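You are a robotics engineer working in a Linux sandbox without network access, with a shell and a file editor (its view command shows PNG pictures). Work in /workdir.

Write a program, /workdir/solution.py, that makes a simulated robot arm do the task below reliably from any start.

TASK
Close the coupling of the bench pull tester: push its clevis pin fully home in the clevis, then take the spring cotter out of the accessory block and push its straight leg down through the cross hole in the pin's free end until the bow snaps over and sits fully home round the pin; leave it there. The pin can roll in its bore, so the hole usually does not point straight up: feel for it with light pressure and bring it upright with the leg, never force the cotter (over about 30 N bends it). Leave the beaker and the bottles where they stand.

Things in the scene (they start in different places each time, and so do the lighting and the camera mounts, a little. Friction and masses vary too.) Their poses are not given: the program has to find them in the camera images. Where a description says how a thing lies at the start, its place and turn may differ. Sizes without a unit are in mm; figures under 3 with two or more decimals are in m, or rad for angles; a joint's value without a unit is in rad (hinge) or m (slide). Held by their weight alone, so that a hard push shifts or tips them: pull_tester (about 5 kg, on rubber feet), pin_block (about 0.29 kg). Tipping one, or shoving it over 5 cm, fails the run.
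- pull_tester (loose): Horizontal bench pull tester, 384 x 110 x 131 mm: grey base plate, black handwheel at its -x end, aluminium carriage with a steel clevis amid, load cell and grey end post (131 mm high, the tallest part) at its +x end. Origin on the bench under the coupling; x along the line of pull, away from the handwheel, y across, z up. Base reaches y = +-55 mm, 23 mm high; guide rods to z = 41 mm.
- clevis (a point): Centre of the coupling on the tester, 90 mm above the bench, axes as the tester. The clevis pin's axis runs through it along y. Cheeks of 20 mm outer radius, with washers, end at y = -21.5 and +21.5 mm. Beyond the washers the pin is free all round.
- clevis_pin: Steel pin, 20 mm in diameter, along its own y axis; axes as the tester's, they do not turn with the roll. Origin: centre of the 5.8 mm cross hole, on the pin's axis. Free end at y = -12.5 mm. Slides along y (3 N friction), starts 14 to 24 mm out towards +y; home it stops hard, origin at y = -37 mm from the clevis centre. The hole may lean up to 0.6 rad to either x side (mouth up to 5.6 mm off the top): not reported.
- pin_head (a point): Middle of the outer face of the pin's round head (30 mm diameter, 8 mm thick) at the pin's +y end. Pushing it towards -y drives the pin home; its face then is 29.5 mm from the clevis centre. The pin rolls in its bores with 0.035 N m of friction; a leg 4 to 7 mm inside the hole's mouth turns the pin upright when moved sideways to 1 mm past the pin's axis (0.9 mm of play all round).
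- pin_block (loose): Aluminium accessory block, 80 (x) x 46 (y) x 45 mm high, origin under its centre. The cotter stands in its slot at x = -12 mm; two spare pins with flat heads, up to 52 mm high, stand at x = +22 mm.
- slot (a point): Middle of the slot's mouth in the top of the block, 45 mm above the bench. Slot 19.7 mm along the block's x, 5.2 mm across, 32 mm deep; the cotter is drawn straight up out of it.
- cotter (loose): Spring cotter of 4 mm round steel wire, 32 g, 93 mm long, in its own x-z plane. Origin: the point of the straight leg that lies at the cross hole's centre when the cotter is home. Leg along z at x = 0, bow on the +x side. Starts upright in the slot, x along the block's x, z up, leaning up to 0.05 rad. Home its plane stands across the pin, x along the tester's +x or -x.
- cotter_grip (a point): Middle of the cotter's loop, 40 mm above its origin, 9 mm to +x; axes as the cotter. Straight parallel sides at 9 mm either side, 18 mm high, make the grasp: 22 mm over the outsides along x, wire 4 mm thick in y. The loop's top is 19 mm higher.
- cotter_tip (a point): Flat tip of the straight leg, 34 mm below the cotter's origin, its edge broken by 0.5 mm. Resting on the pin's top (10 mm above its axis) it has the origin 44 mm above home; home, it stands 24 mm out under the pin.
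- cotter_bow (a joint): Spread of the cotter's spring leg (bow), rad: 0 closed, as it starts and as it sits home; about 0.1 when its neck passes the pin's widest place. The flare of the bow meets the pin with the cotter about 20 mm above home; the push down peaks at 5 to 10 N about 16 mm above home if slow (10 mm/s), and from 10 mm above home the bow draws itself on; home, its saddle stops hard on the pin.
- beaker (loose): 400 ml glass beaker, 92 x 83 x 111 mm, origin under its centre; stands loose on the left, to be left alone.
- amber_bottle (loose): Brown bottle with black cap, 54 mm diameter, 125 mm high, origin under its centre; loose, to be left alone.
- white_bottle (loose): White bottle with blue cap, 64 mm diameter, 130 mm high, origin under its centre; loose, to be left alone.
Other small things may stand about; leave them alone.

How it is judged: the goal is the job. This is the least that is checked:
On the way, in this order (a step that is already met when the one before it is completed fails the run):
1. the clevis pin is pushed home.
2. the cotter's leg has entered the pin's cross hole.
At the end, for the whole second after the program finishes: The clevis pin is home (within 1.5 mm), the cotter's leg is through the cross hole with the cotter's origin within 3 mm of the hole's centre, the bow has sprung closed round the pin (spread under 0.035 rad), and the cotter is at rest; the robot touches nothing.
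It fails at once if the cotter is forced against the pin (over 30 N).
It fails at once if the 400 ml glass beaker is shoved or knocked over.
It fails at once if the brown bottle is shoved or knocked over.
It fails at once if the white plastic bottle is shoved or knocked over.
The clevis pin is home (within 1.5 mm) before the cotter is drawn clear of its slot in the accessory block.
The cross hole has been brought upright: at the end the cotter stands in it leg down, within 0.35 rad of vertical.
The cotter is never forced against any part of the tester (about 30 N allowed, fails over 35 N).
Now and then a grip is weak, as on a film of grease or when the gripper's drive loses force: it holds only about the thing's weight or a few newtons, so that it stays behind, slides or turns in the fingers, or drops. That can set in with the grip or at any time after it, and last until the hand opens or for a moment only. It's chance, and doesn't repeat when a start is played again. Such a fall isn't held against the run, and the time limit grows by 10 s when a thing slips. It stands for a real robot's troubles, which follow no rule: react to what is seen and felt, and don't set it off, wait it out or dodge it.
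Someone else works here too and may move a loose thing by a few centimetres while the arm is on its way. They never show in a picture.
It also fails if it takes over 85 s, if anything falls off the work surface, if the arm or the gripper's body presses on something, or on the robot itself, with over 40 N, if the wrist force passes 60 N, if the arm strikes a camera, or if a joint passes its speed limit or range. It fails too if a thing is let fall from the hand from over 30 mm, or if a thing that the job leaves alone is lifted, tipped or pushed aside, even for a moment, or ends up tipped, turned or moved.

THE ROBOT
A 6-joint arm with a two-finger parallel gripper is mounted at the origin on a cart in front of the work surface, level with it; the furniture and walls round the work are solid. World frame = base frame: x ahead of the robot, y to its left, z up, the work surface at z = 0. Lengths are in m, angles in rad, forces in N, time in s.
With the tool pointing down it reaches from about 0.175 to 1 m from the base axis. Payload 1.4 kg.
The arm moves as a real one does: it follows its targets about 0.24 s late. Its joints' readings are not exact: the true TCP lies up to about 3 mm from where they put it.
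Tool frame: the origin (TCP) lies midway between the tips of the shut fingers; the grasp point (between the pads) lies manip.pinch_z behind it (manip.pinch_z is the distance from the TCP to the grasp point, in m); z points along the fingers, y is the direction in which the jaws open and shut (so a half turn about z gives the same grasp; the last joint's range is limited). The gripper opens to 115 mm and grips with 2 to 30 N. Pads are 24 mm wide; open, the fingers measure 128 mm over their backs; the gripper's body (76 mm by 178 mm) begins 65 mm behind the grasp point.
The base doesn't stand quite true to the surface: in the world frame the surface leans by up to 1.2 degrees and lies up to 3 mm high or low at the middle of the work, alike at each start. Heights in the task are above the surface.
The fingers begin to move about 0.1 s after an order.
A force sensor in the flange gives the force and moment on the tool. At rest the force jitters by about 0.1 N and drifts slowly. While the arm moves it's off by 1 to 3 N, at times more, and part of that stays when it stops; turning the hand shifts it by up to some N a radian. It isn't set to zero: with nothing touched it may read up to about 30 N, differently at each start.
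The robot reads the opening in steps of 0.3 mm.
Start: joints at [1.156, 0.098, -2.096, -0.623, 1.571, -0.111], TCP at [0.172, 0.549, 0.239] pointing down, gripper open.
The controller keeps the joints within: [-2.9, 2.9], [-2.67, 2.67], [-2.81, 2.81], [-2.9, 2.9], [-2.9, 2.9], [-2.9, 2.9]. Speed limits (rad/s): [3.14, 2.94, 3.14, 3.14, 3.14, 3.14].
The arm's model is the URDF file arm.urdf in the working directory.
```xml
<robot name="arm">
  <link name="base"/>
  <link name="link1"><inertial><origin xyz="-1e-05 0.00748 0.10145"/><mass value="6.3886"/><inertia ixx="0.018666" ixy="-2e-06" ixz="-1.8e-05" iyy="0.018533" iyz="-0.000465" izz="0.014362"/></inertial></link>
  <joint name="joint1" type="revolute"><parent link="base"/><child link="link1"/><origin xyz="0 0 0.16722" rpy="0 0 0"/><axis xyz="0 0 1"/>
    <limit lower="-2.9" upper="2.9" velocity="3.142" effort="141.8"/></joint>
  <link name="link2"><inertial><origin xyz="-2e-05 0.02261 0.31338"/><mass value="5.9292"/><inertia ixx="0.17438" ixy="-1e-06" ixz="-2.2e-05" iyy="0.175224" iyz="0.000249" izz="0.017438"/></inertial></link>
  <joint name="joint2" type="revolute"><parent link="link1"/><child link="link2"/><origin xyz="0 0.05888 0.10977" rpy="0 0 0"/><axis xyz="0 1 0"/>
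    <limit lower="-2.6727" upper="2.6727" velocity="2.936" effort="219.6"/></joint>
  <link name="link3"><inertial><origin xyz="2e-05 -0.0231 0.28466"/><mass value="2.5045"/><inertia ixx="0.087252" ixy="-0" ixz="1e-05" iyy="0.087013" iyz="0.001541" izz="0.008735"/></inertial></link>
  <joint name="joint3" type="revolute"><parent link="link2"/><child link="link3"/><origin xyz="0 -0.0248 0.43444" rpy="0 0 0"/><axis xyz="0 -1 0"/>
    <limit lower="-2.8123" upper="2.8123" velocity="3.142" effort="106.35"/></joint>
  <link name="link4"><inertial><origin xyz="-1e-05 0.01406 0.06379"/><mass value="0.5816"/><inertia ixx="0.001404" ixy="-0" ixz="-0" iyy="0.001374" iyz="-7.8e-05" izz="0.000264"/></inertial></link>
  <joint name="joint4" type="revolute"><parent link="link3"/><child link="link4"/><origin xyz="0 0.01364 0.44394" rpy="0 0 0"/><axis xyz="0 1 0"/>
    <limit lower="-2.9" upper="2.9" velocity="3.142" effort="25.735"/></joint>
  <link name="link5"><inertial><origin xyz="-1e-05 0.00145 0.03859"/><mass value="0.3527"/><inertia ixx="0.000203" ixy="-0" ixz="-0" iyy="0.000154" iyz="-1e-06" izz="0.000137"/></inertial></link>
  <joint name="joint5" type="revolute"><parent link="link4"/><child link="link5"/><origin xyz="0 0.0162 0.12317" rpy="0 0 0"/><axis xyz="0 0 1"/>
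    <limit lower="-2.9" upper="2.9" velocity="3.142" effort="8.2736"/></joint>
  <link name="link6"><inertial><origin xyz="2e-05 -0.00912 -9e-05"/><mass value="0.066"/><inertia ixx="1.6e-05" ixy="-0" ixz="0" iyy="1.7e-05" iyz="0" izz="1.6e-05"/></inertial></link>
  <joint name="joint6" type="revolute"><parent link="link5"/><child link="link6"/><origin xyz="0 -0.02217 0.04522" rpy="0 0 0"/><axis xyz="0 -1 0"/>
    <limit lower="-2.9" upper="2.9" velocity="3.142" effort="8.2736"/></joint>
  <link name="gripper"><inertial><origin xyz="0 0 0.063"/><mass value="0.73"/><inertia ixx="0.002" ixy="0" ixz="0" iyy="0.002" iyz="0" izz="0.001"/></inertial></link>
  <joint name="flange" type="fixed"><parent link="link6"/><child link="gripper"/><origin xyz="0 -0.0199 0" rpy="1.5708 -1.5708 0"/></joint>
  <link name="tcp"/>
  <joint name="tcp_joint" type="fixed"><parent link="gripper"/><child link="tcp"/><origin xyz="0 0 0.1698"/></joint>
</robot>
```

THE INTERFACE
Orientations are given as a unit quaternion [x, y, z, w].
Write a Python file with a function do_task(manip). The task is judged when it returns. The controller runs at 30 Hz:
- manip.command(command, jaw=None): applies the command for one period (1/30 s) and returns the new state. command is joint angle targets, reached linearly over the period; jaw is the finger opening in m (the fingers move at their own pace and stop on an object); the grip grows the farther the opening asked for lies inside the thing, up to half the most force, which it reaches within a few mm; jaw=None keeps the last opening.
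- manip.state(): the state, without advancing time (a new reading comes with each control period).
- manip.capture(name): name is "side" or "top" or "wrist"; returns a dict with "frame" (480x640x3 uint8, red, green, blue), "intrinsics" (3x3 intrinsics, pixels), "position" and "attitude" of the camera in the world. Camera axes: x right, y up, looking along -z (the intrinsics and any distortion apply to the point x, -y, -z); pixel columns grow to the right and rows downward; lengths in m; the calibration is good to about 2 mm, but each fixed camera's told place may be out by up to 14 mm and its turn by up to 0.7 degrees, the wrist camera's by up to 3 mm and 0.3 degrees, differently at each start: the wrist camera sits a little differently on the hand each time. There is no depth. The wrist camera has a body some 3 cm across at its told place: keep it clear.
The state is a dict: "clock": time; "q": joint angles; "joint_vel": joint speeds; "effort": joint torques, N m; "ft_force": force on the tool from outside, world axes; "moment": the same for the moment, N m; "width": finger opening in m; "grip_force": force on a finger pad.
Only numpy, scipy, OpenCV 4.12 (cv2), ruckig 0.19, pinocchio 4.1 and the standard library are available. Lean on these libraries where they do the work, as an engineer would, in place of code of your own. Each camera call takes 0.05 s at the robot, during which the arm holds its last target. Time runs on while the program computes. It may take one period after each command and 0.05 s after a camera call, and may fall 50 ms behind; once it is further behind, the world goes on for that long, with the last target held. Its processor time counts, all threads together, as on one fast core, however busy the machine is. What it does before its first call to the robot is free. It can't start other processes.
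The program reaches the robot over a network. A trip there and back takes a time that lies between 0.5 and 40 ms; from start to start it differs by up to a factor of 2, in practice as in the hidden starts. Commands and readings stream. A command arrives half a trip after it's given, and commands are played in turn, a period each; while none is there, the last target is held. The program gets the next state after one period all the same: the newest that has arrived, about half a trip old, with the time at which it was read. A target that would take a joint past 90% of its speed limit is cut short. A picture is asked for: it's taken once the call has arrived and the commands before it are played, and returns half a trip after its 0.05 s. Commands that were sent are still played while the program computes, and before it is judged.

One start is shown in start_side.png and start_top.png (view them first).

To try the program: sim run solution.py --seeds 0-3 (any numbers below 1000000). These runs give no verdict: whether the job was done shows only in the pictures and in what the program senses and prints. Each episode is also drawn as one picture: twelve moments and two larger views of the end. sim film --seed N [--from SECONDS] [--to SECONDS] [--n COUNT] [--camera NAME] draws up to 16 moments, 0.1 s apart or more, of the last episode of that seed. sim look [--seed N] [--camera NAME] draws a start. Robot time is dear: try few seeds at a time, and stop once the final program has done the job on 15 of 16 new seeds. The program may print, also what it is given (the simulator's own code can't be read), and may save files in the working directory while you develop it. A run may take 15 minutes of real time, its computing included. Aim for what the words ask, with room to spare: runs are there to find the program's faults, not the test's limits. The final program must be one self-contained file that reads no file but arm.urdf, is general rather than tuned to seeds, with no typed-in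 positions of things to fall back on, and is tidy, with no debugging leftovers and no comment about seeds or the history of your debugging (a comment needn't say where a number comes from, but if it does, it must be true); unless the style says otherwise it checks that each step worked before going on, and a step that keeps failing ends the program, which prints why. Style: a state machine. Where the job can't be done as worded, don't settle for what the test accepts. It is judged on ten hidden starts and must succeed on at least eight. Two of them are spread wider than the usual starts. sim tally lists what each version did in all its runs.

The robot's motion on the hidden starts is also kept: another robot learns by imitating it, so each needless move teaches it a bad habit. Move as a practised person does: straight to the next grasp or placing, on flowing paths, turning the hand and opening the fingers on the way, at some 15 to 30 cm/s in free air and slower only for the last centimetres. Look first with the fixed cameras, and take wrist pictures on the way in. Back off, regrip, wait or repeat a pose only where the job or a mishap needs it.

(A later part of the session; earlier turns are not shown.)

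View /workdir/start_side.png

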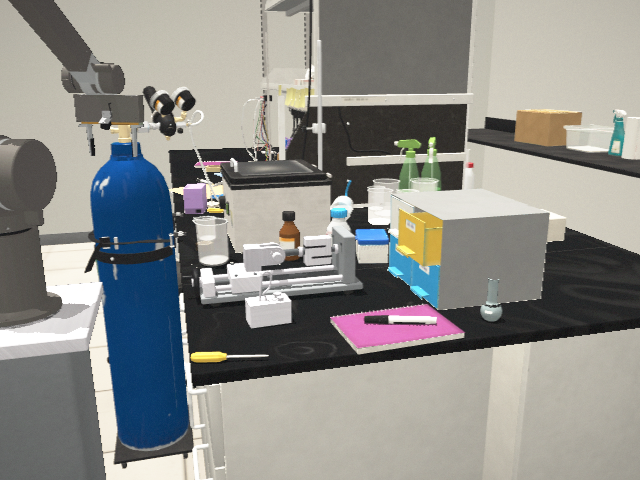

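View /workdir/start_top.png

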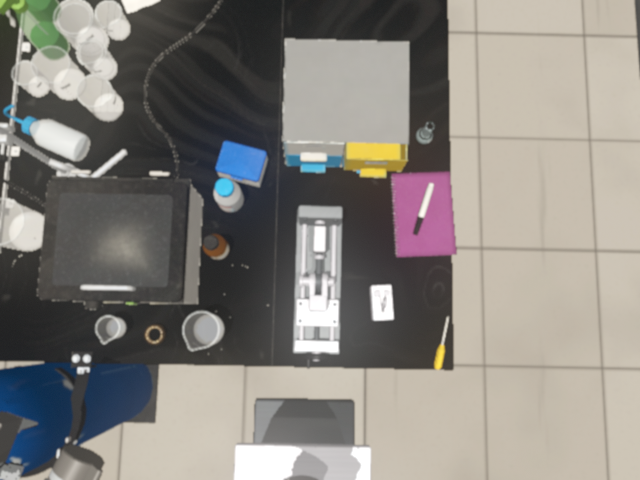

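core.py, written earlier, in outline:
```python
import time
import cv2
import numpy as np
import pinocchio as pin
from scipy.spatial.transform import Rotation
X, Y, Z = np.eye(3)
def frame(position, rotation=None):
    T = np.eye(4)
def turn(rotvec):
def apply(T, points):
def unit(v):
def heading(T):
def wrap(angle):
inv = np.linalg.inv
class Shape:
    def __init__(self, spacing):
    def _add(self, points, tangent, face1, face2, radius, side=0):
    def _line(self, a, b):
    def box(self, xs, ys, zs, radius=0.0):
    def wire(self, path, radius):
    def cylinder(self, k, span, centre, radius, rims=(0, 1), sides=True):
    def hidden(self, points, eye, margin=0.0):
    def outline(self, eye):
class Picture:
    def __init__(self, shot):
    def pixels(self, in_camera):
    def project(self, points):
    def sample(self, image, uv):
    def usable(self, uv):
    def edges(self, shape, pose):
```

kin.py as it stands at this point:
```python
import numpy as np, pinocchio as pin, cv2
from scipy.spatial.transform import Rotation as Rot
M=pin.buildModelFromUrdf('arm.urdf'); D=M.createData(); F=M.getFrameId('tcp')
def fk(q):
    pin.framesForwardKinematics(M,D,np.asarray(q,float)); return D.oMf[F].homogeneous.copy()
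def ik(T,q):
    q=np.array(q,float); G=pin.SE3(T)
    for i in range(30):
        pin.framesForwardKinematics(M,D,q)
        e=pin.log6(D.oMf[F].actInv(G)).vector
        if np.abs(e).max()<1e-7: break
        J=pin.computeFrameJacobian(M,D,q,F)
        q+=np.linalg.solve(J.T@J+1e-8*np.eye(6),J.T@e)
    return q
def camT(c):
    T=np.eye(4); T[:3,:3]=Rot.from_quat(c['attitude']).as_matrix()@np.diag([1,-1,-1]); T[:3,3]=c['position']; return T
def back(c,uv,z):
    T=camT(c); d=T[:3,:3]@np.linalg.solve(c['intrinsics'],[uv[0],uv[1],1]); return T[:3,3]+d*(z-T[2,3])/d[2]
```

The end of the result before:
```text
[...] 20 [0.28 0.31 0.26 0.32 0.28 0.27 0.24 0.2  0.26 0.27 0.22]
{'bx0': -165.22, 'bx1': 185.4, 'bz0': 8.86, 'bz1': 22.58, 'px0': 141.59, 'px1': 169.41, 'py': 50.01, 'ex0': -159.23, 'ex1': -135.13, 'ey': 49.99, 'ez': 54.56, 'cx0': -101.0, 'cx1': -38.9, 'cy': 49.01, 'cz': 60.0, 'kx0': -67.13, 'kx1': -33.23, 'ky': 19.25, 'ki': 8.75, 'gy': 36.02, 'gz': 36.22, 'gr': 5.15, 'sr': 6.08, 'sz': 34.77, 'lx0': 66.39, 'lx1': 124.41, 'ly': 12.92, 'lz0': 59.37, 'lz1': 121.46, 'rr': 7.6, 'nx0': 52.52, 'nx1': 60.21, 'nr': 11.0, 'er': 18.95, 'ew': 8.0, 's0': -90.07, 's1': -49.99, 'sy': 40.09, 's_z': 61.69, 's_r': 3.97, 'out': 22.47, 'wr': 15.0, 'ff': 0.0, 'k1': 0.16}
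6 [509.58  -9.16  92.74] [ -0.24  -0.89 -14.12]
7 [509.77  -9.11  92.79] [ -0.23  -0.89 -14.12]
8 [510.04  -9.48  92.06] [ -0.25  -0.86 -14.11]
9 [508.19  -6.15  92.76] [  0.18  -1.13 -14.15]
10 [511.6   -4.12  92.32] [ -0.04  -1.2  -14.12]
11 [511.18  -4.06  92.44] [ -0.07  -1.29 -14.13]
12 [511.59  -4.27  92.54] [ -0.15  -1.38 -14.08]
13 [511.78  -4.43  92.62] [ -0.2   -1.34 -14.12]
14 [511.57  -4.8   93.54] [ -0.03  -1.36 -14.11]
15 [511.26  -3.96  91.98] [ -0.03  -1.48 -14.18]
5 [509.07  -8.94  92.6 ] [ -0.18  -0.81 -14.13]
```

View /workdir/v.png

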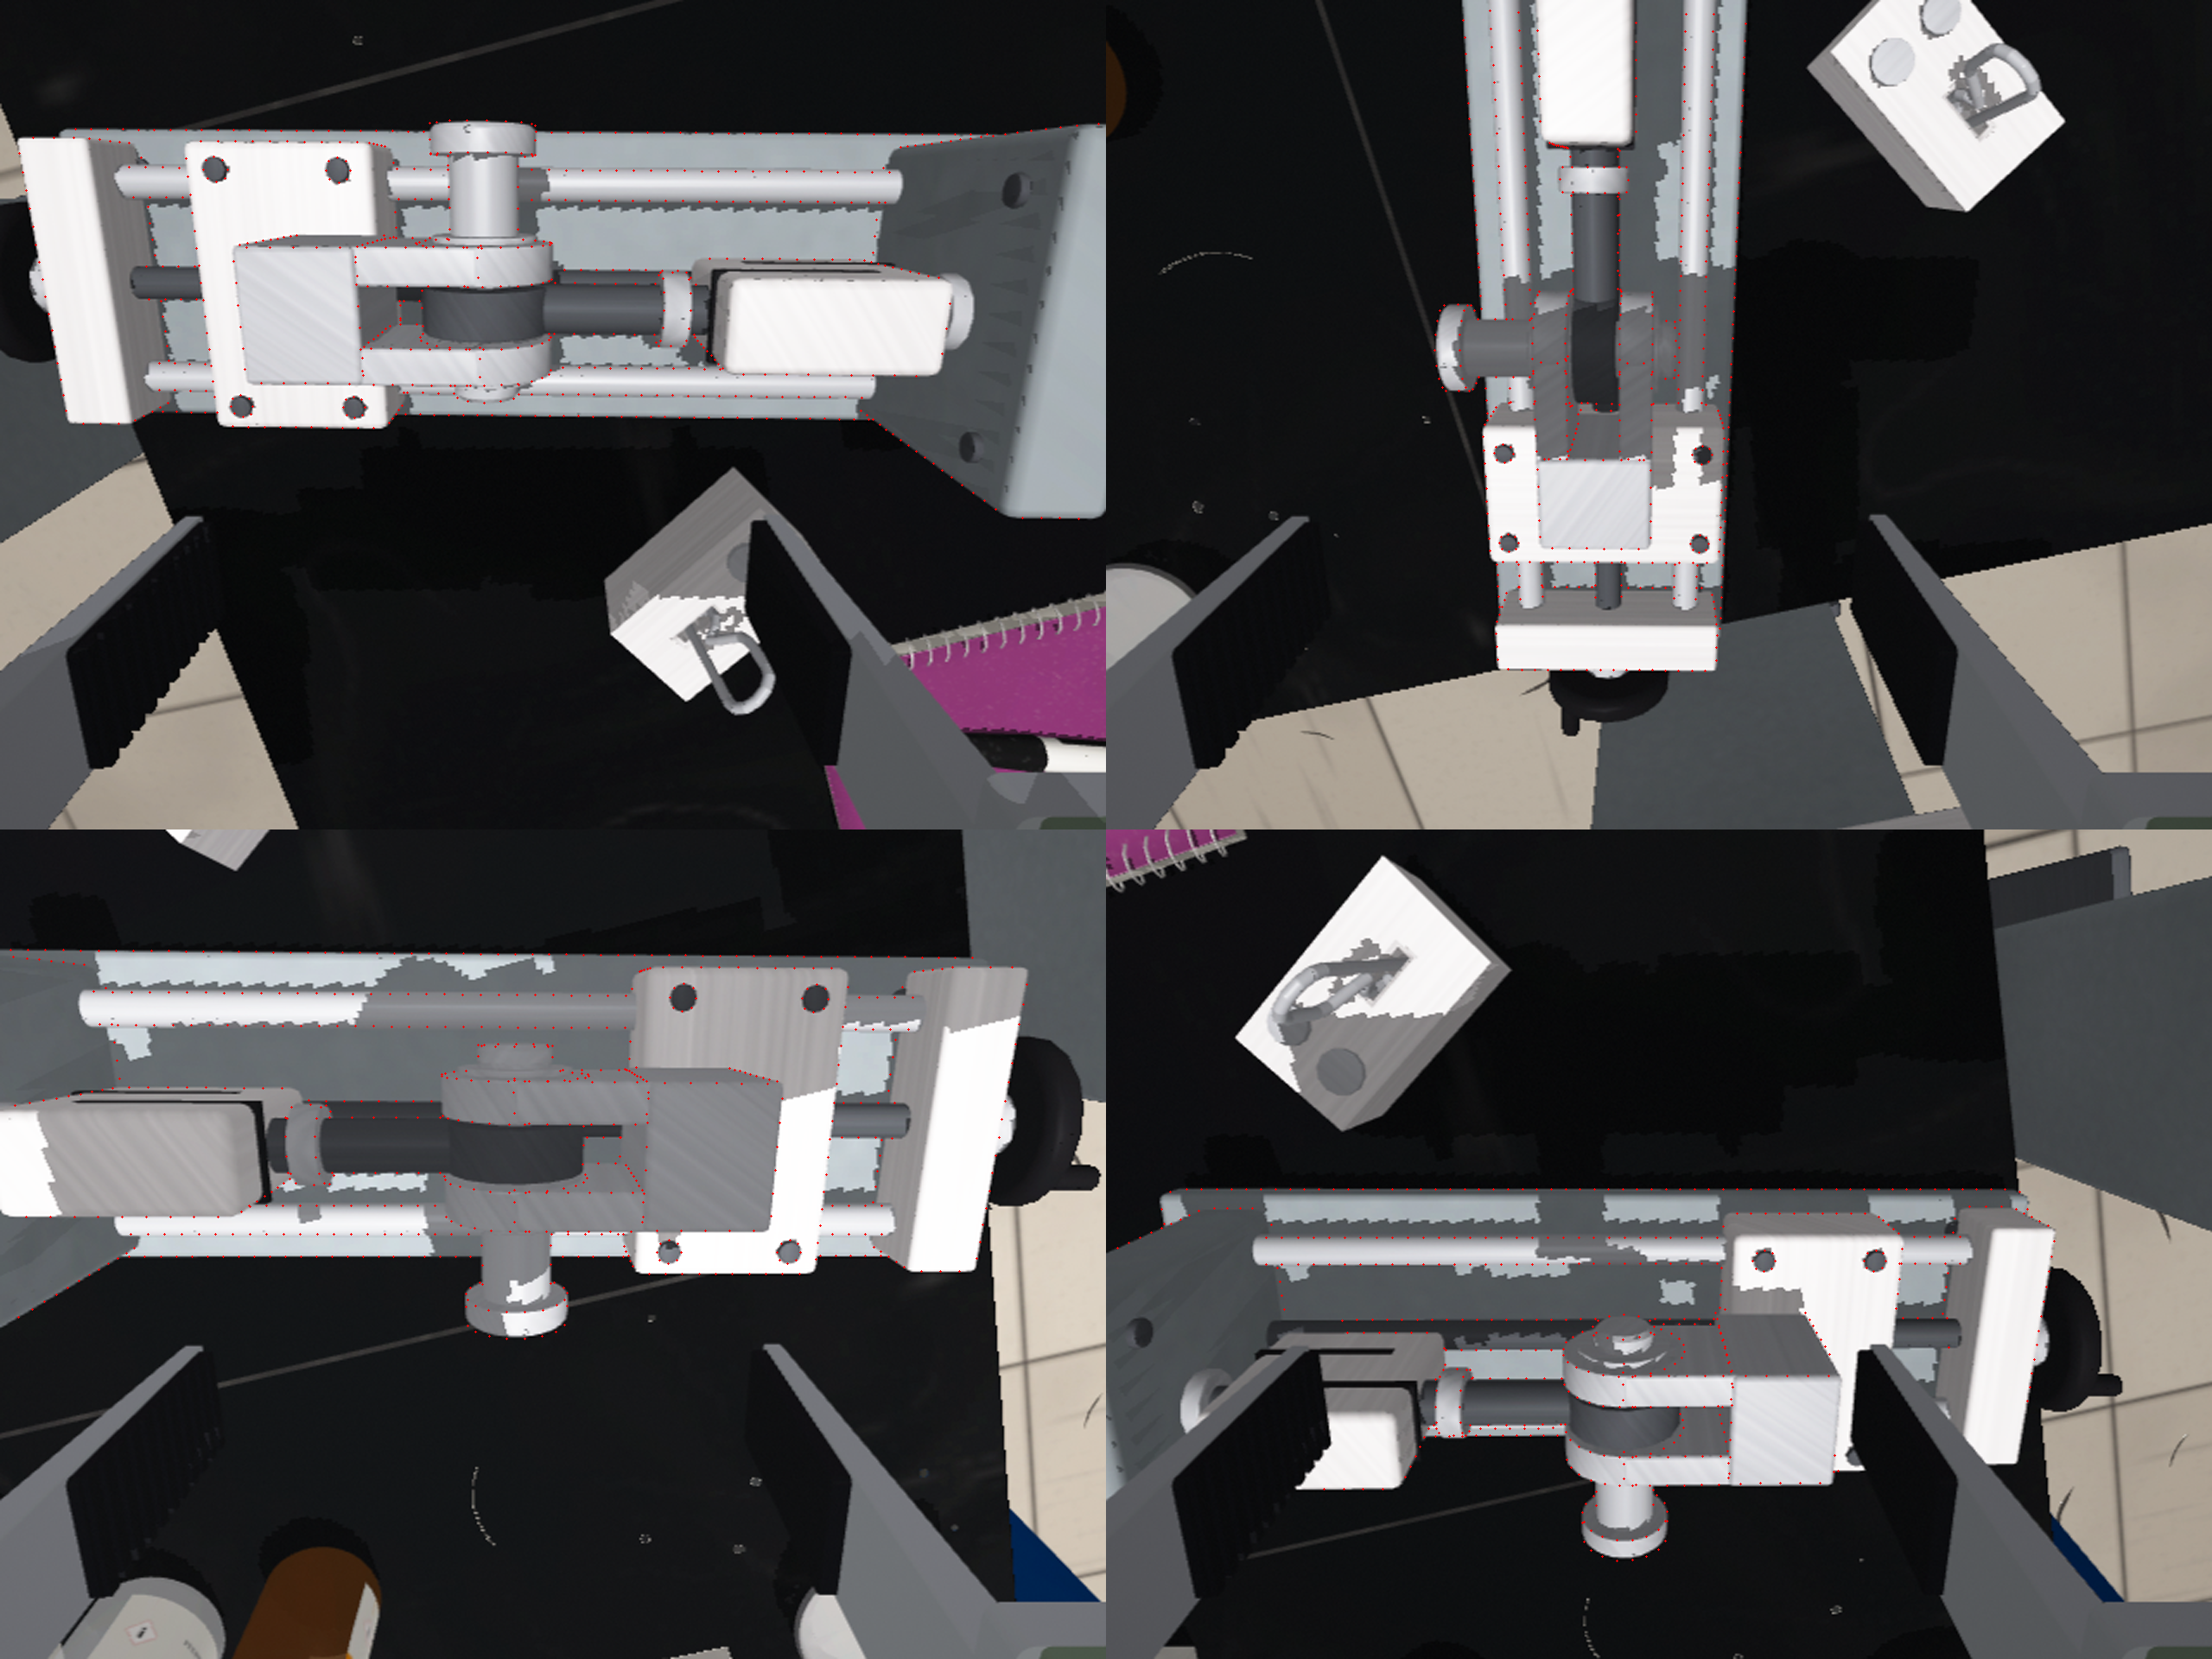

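```bash
cd /workdir; cat > t.py <<'E'
from core import *
import pickle
from kin import fk
np.set_printoptions(precision=2,suppress=True,linewidth=150)
o,l=pickle.load(open('data/survey0.pkl','rb'))
p=Picture(o[2]);T=fk(o[2]['state']['q']);T[:3,3]*=1000;m=inv(T)@p.pose;print(m)
ims=[]
for i in (2,19,14):
    p=Picture(o[i]);w=o[i]['state']['width']*500;print(w)
    im=cv2.resize((255*(p.rgb[280:,:,::-1]/255.)**.6).astype(np.uint8),None,fx=3,fy=3,interpolation=cv2.INTER_CUBIC)
    for g in (-1,1):
      for P in [(12,g*w,0),(-12,g*w,0),(12,g*w,-23),(12,g*w,-46),(-12,g*w,-46),(12,g*(w+6.5),0)]:
        u=p.pixels(apply(inv(m),P))-[0,280]; cv2.circle(im,tuple(np.round(u*3+1).astype(int)),3,(0,0,255),-1)
    ims.append(im)
cv2.imwrite('v.png',np.vstack(ims))
E
python t.py
```

View /workdir/v.png

```text
[[  -0.     -0.96   -0.29   76.94]
 [   1.     -0.     -0.     13.98]
 [   0.     -0.29    0.96 -150.53]
 [   0.      0.      0.      1.  ]]
57.543499999999995
24.968999999999998
0.287
```

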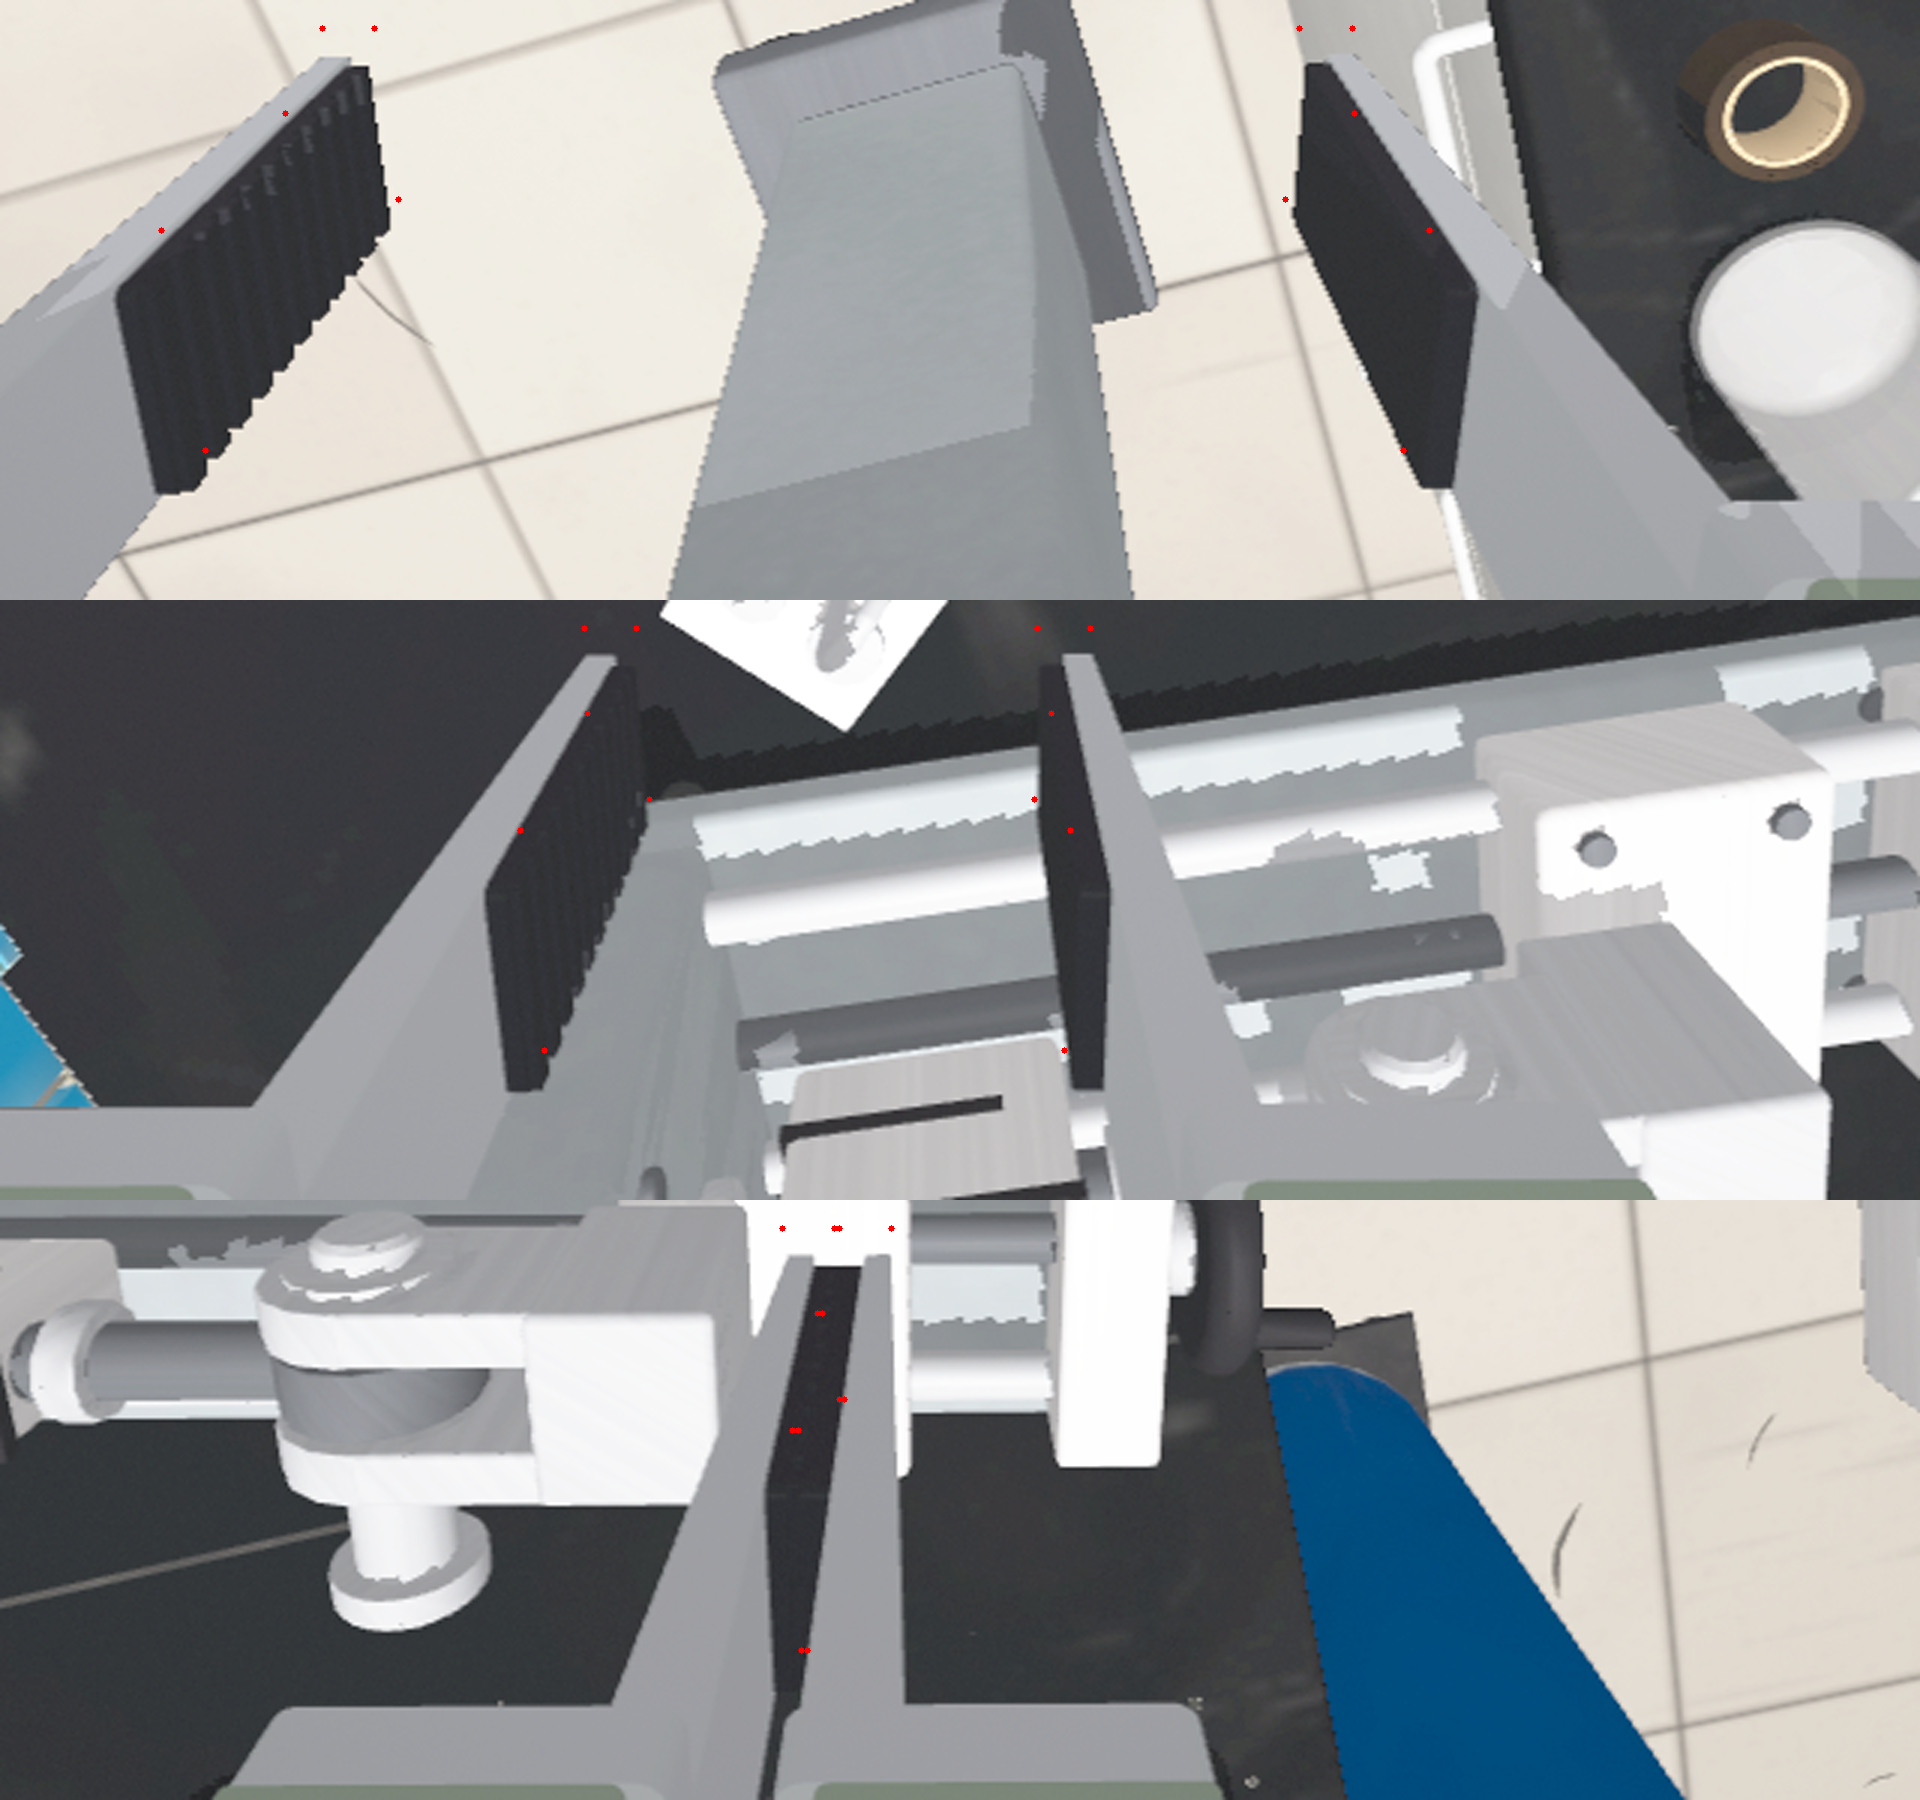

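```bash
cd /workdir; cat > t.py <<'E'
from core import *
import pickle,glob
from kin import fk
from scipy.optimize import least_squares
np.set_printoptions(precision=2,suppress=True,linewidth=150)
o,l=pickle.load(open('data/survey0.pkl','rb'))
p=Picture(o[2]);T=fk(o[2]['state']['q']);T[:3,3]*=1000;m=inv(T)@p.pose
def pads(w,v):
    s=Shape(2.0); s._line=lambda a,b:a+np.outer((np.arange(12)+.5)/12,b-a)
    for g in(-1,1): s.box((-v[0],v[0]),sorted((g*(w+v[1]),g*(w+v[2]))),(v[3],0))
    return s
def go(cs,v,free):
  pics=[Picture(c) for c,w in cs]
  for p in pics:p.pose=m
  for reach in (12,8,5,3,2,2):
    obs=[]
    for p,(c,w) in zip(pics,cs):
        P,uv,ac,ok,rim=p.edges(pads(w,v),frame(v[4:7],turn(v[7:]/100))); ok&=rim
        off,st=p.find_edges(uv[ok],ac[ok],reach,-1); obs.append((ok,uv[ok]+off[:,None]*ac[ok],ac[ok],np.clip(st/15,0,1)))
    def res(x):
        vv=v.copy(); vv[free]=x; r=[]
        for p,(c,w),(ok,t,ac,wt) in zip(pics,cs,obs):
            r.append(((p.project(apply(frame(vv[4:7],turn(vv[7:]/100)),pads(w,vv).rows[ok,:3]))-t)*ac).sum(1)*wt)
        return np.concatenate(r+[vv[7:]*2])
    r=least_squares(res,v[free],loss='cauchy',f_scale=reach/4); v[free]=r.x
  print(v,np.median(np.abs(r.fun)))
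  ims=[]
  for p,(c,w) in zip(pics,cs):
    im=cv2.resize((255*(p.rgb[280:,:,::-1]/255.)**.6).astype(np.uint8),None,fx=3,fy=3,interpolation=cv2.INTER_CUBIC)
    P,uv,ac,ok,rim=p.edges(pads(w,v),frame(v[4:7],turn(v[7:]/100)))
    for u in uv[ok&rim]-[0,280]: cv2.circle(im,tuple(np.round(u*3+1).astype(int)),2,(0,0,255),-1)
    ims.append(im)
  return ims
v=np.array([11,0,3,-46,-3,0,-1,0,0,0.])
a=go([(o[i],o[i]['state']['width']*500) for i in (2,19,8,15,6)],v,list(range(10)))
d=pickle.load(open(sorted(glob.glob('data/probe*'))[1],'rb'))
go([(o[2],57.5)],v.copy(),[4,5,6])
v[4:]=0
b=go([(d['wrist'],57.5)],v,[4,5,6])
cv2.imwrite('v.png',np.vstack(a[:2]+b))
E
python t.py
```

View /workdir/v.png

```text
[ 10.85  -0.27   2.79 -46.6   -2.09   0.33  -3.76   0.48  -0.12  -0.08] 0.0914635885773255
[ 10.85  -0.27   2.79 -46.6   -2.01   0.34  -3.86   0.48  -0.12  -0.08] 0.09912151092948221
[ 10.85  -0.27   2.79 -46.6   -1.59  -2.53  -3.42   0.     0.     0.  ] 0.20077923697642266
```

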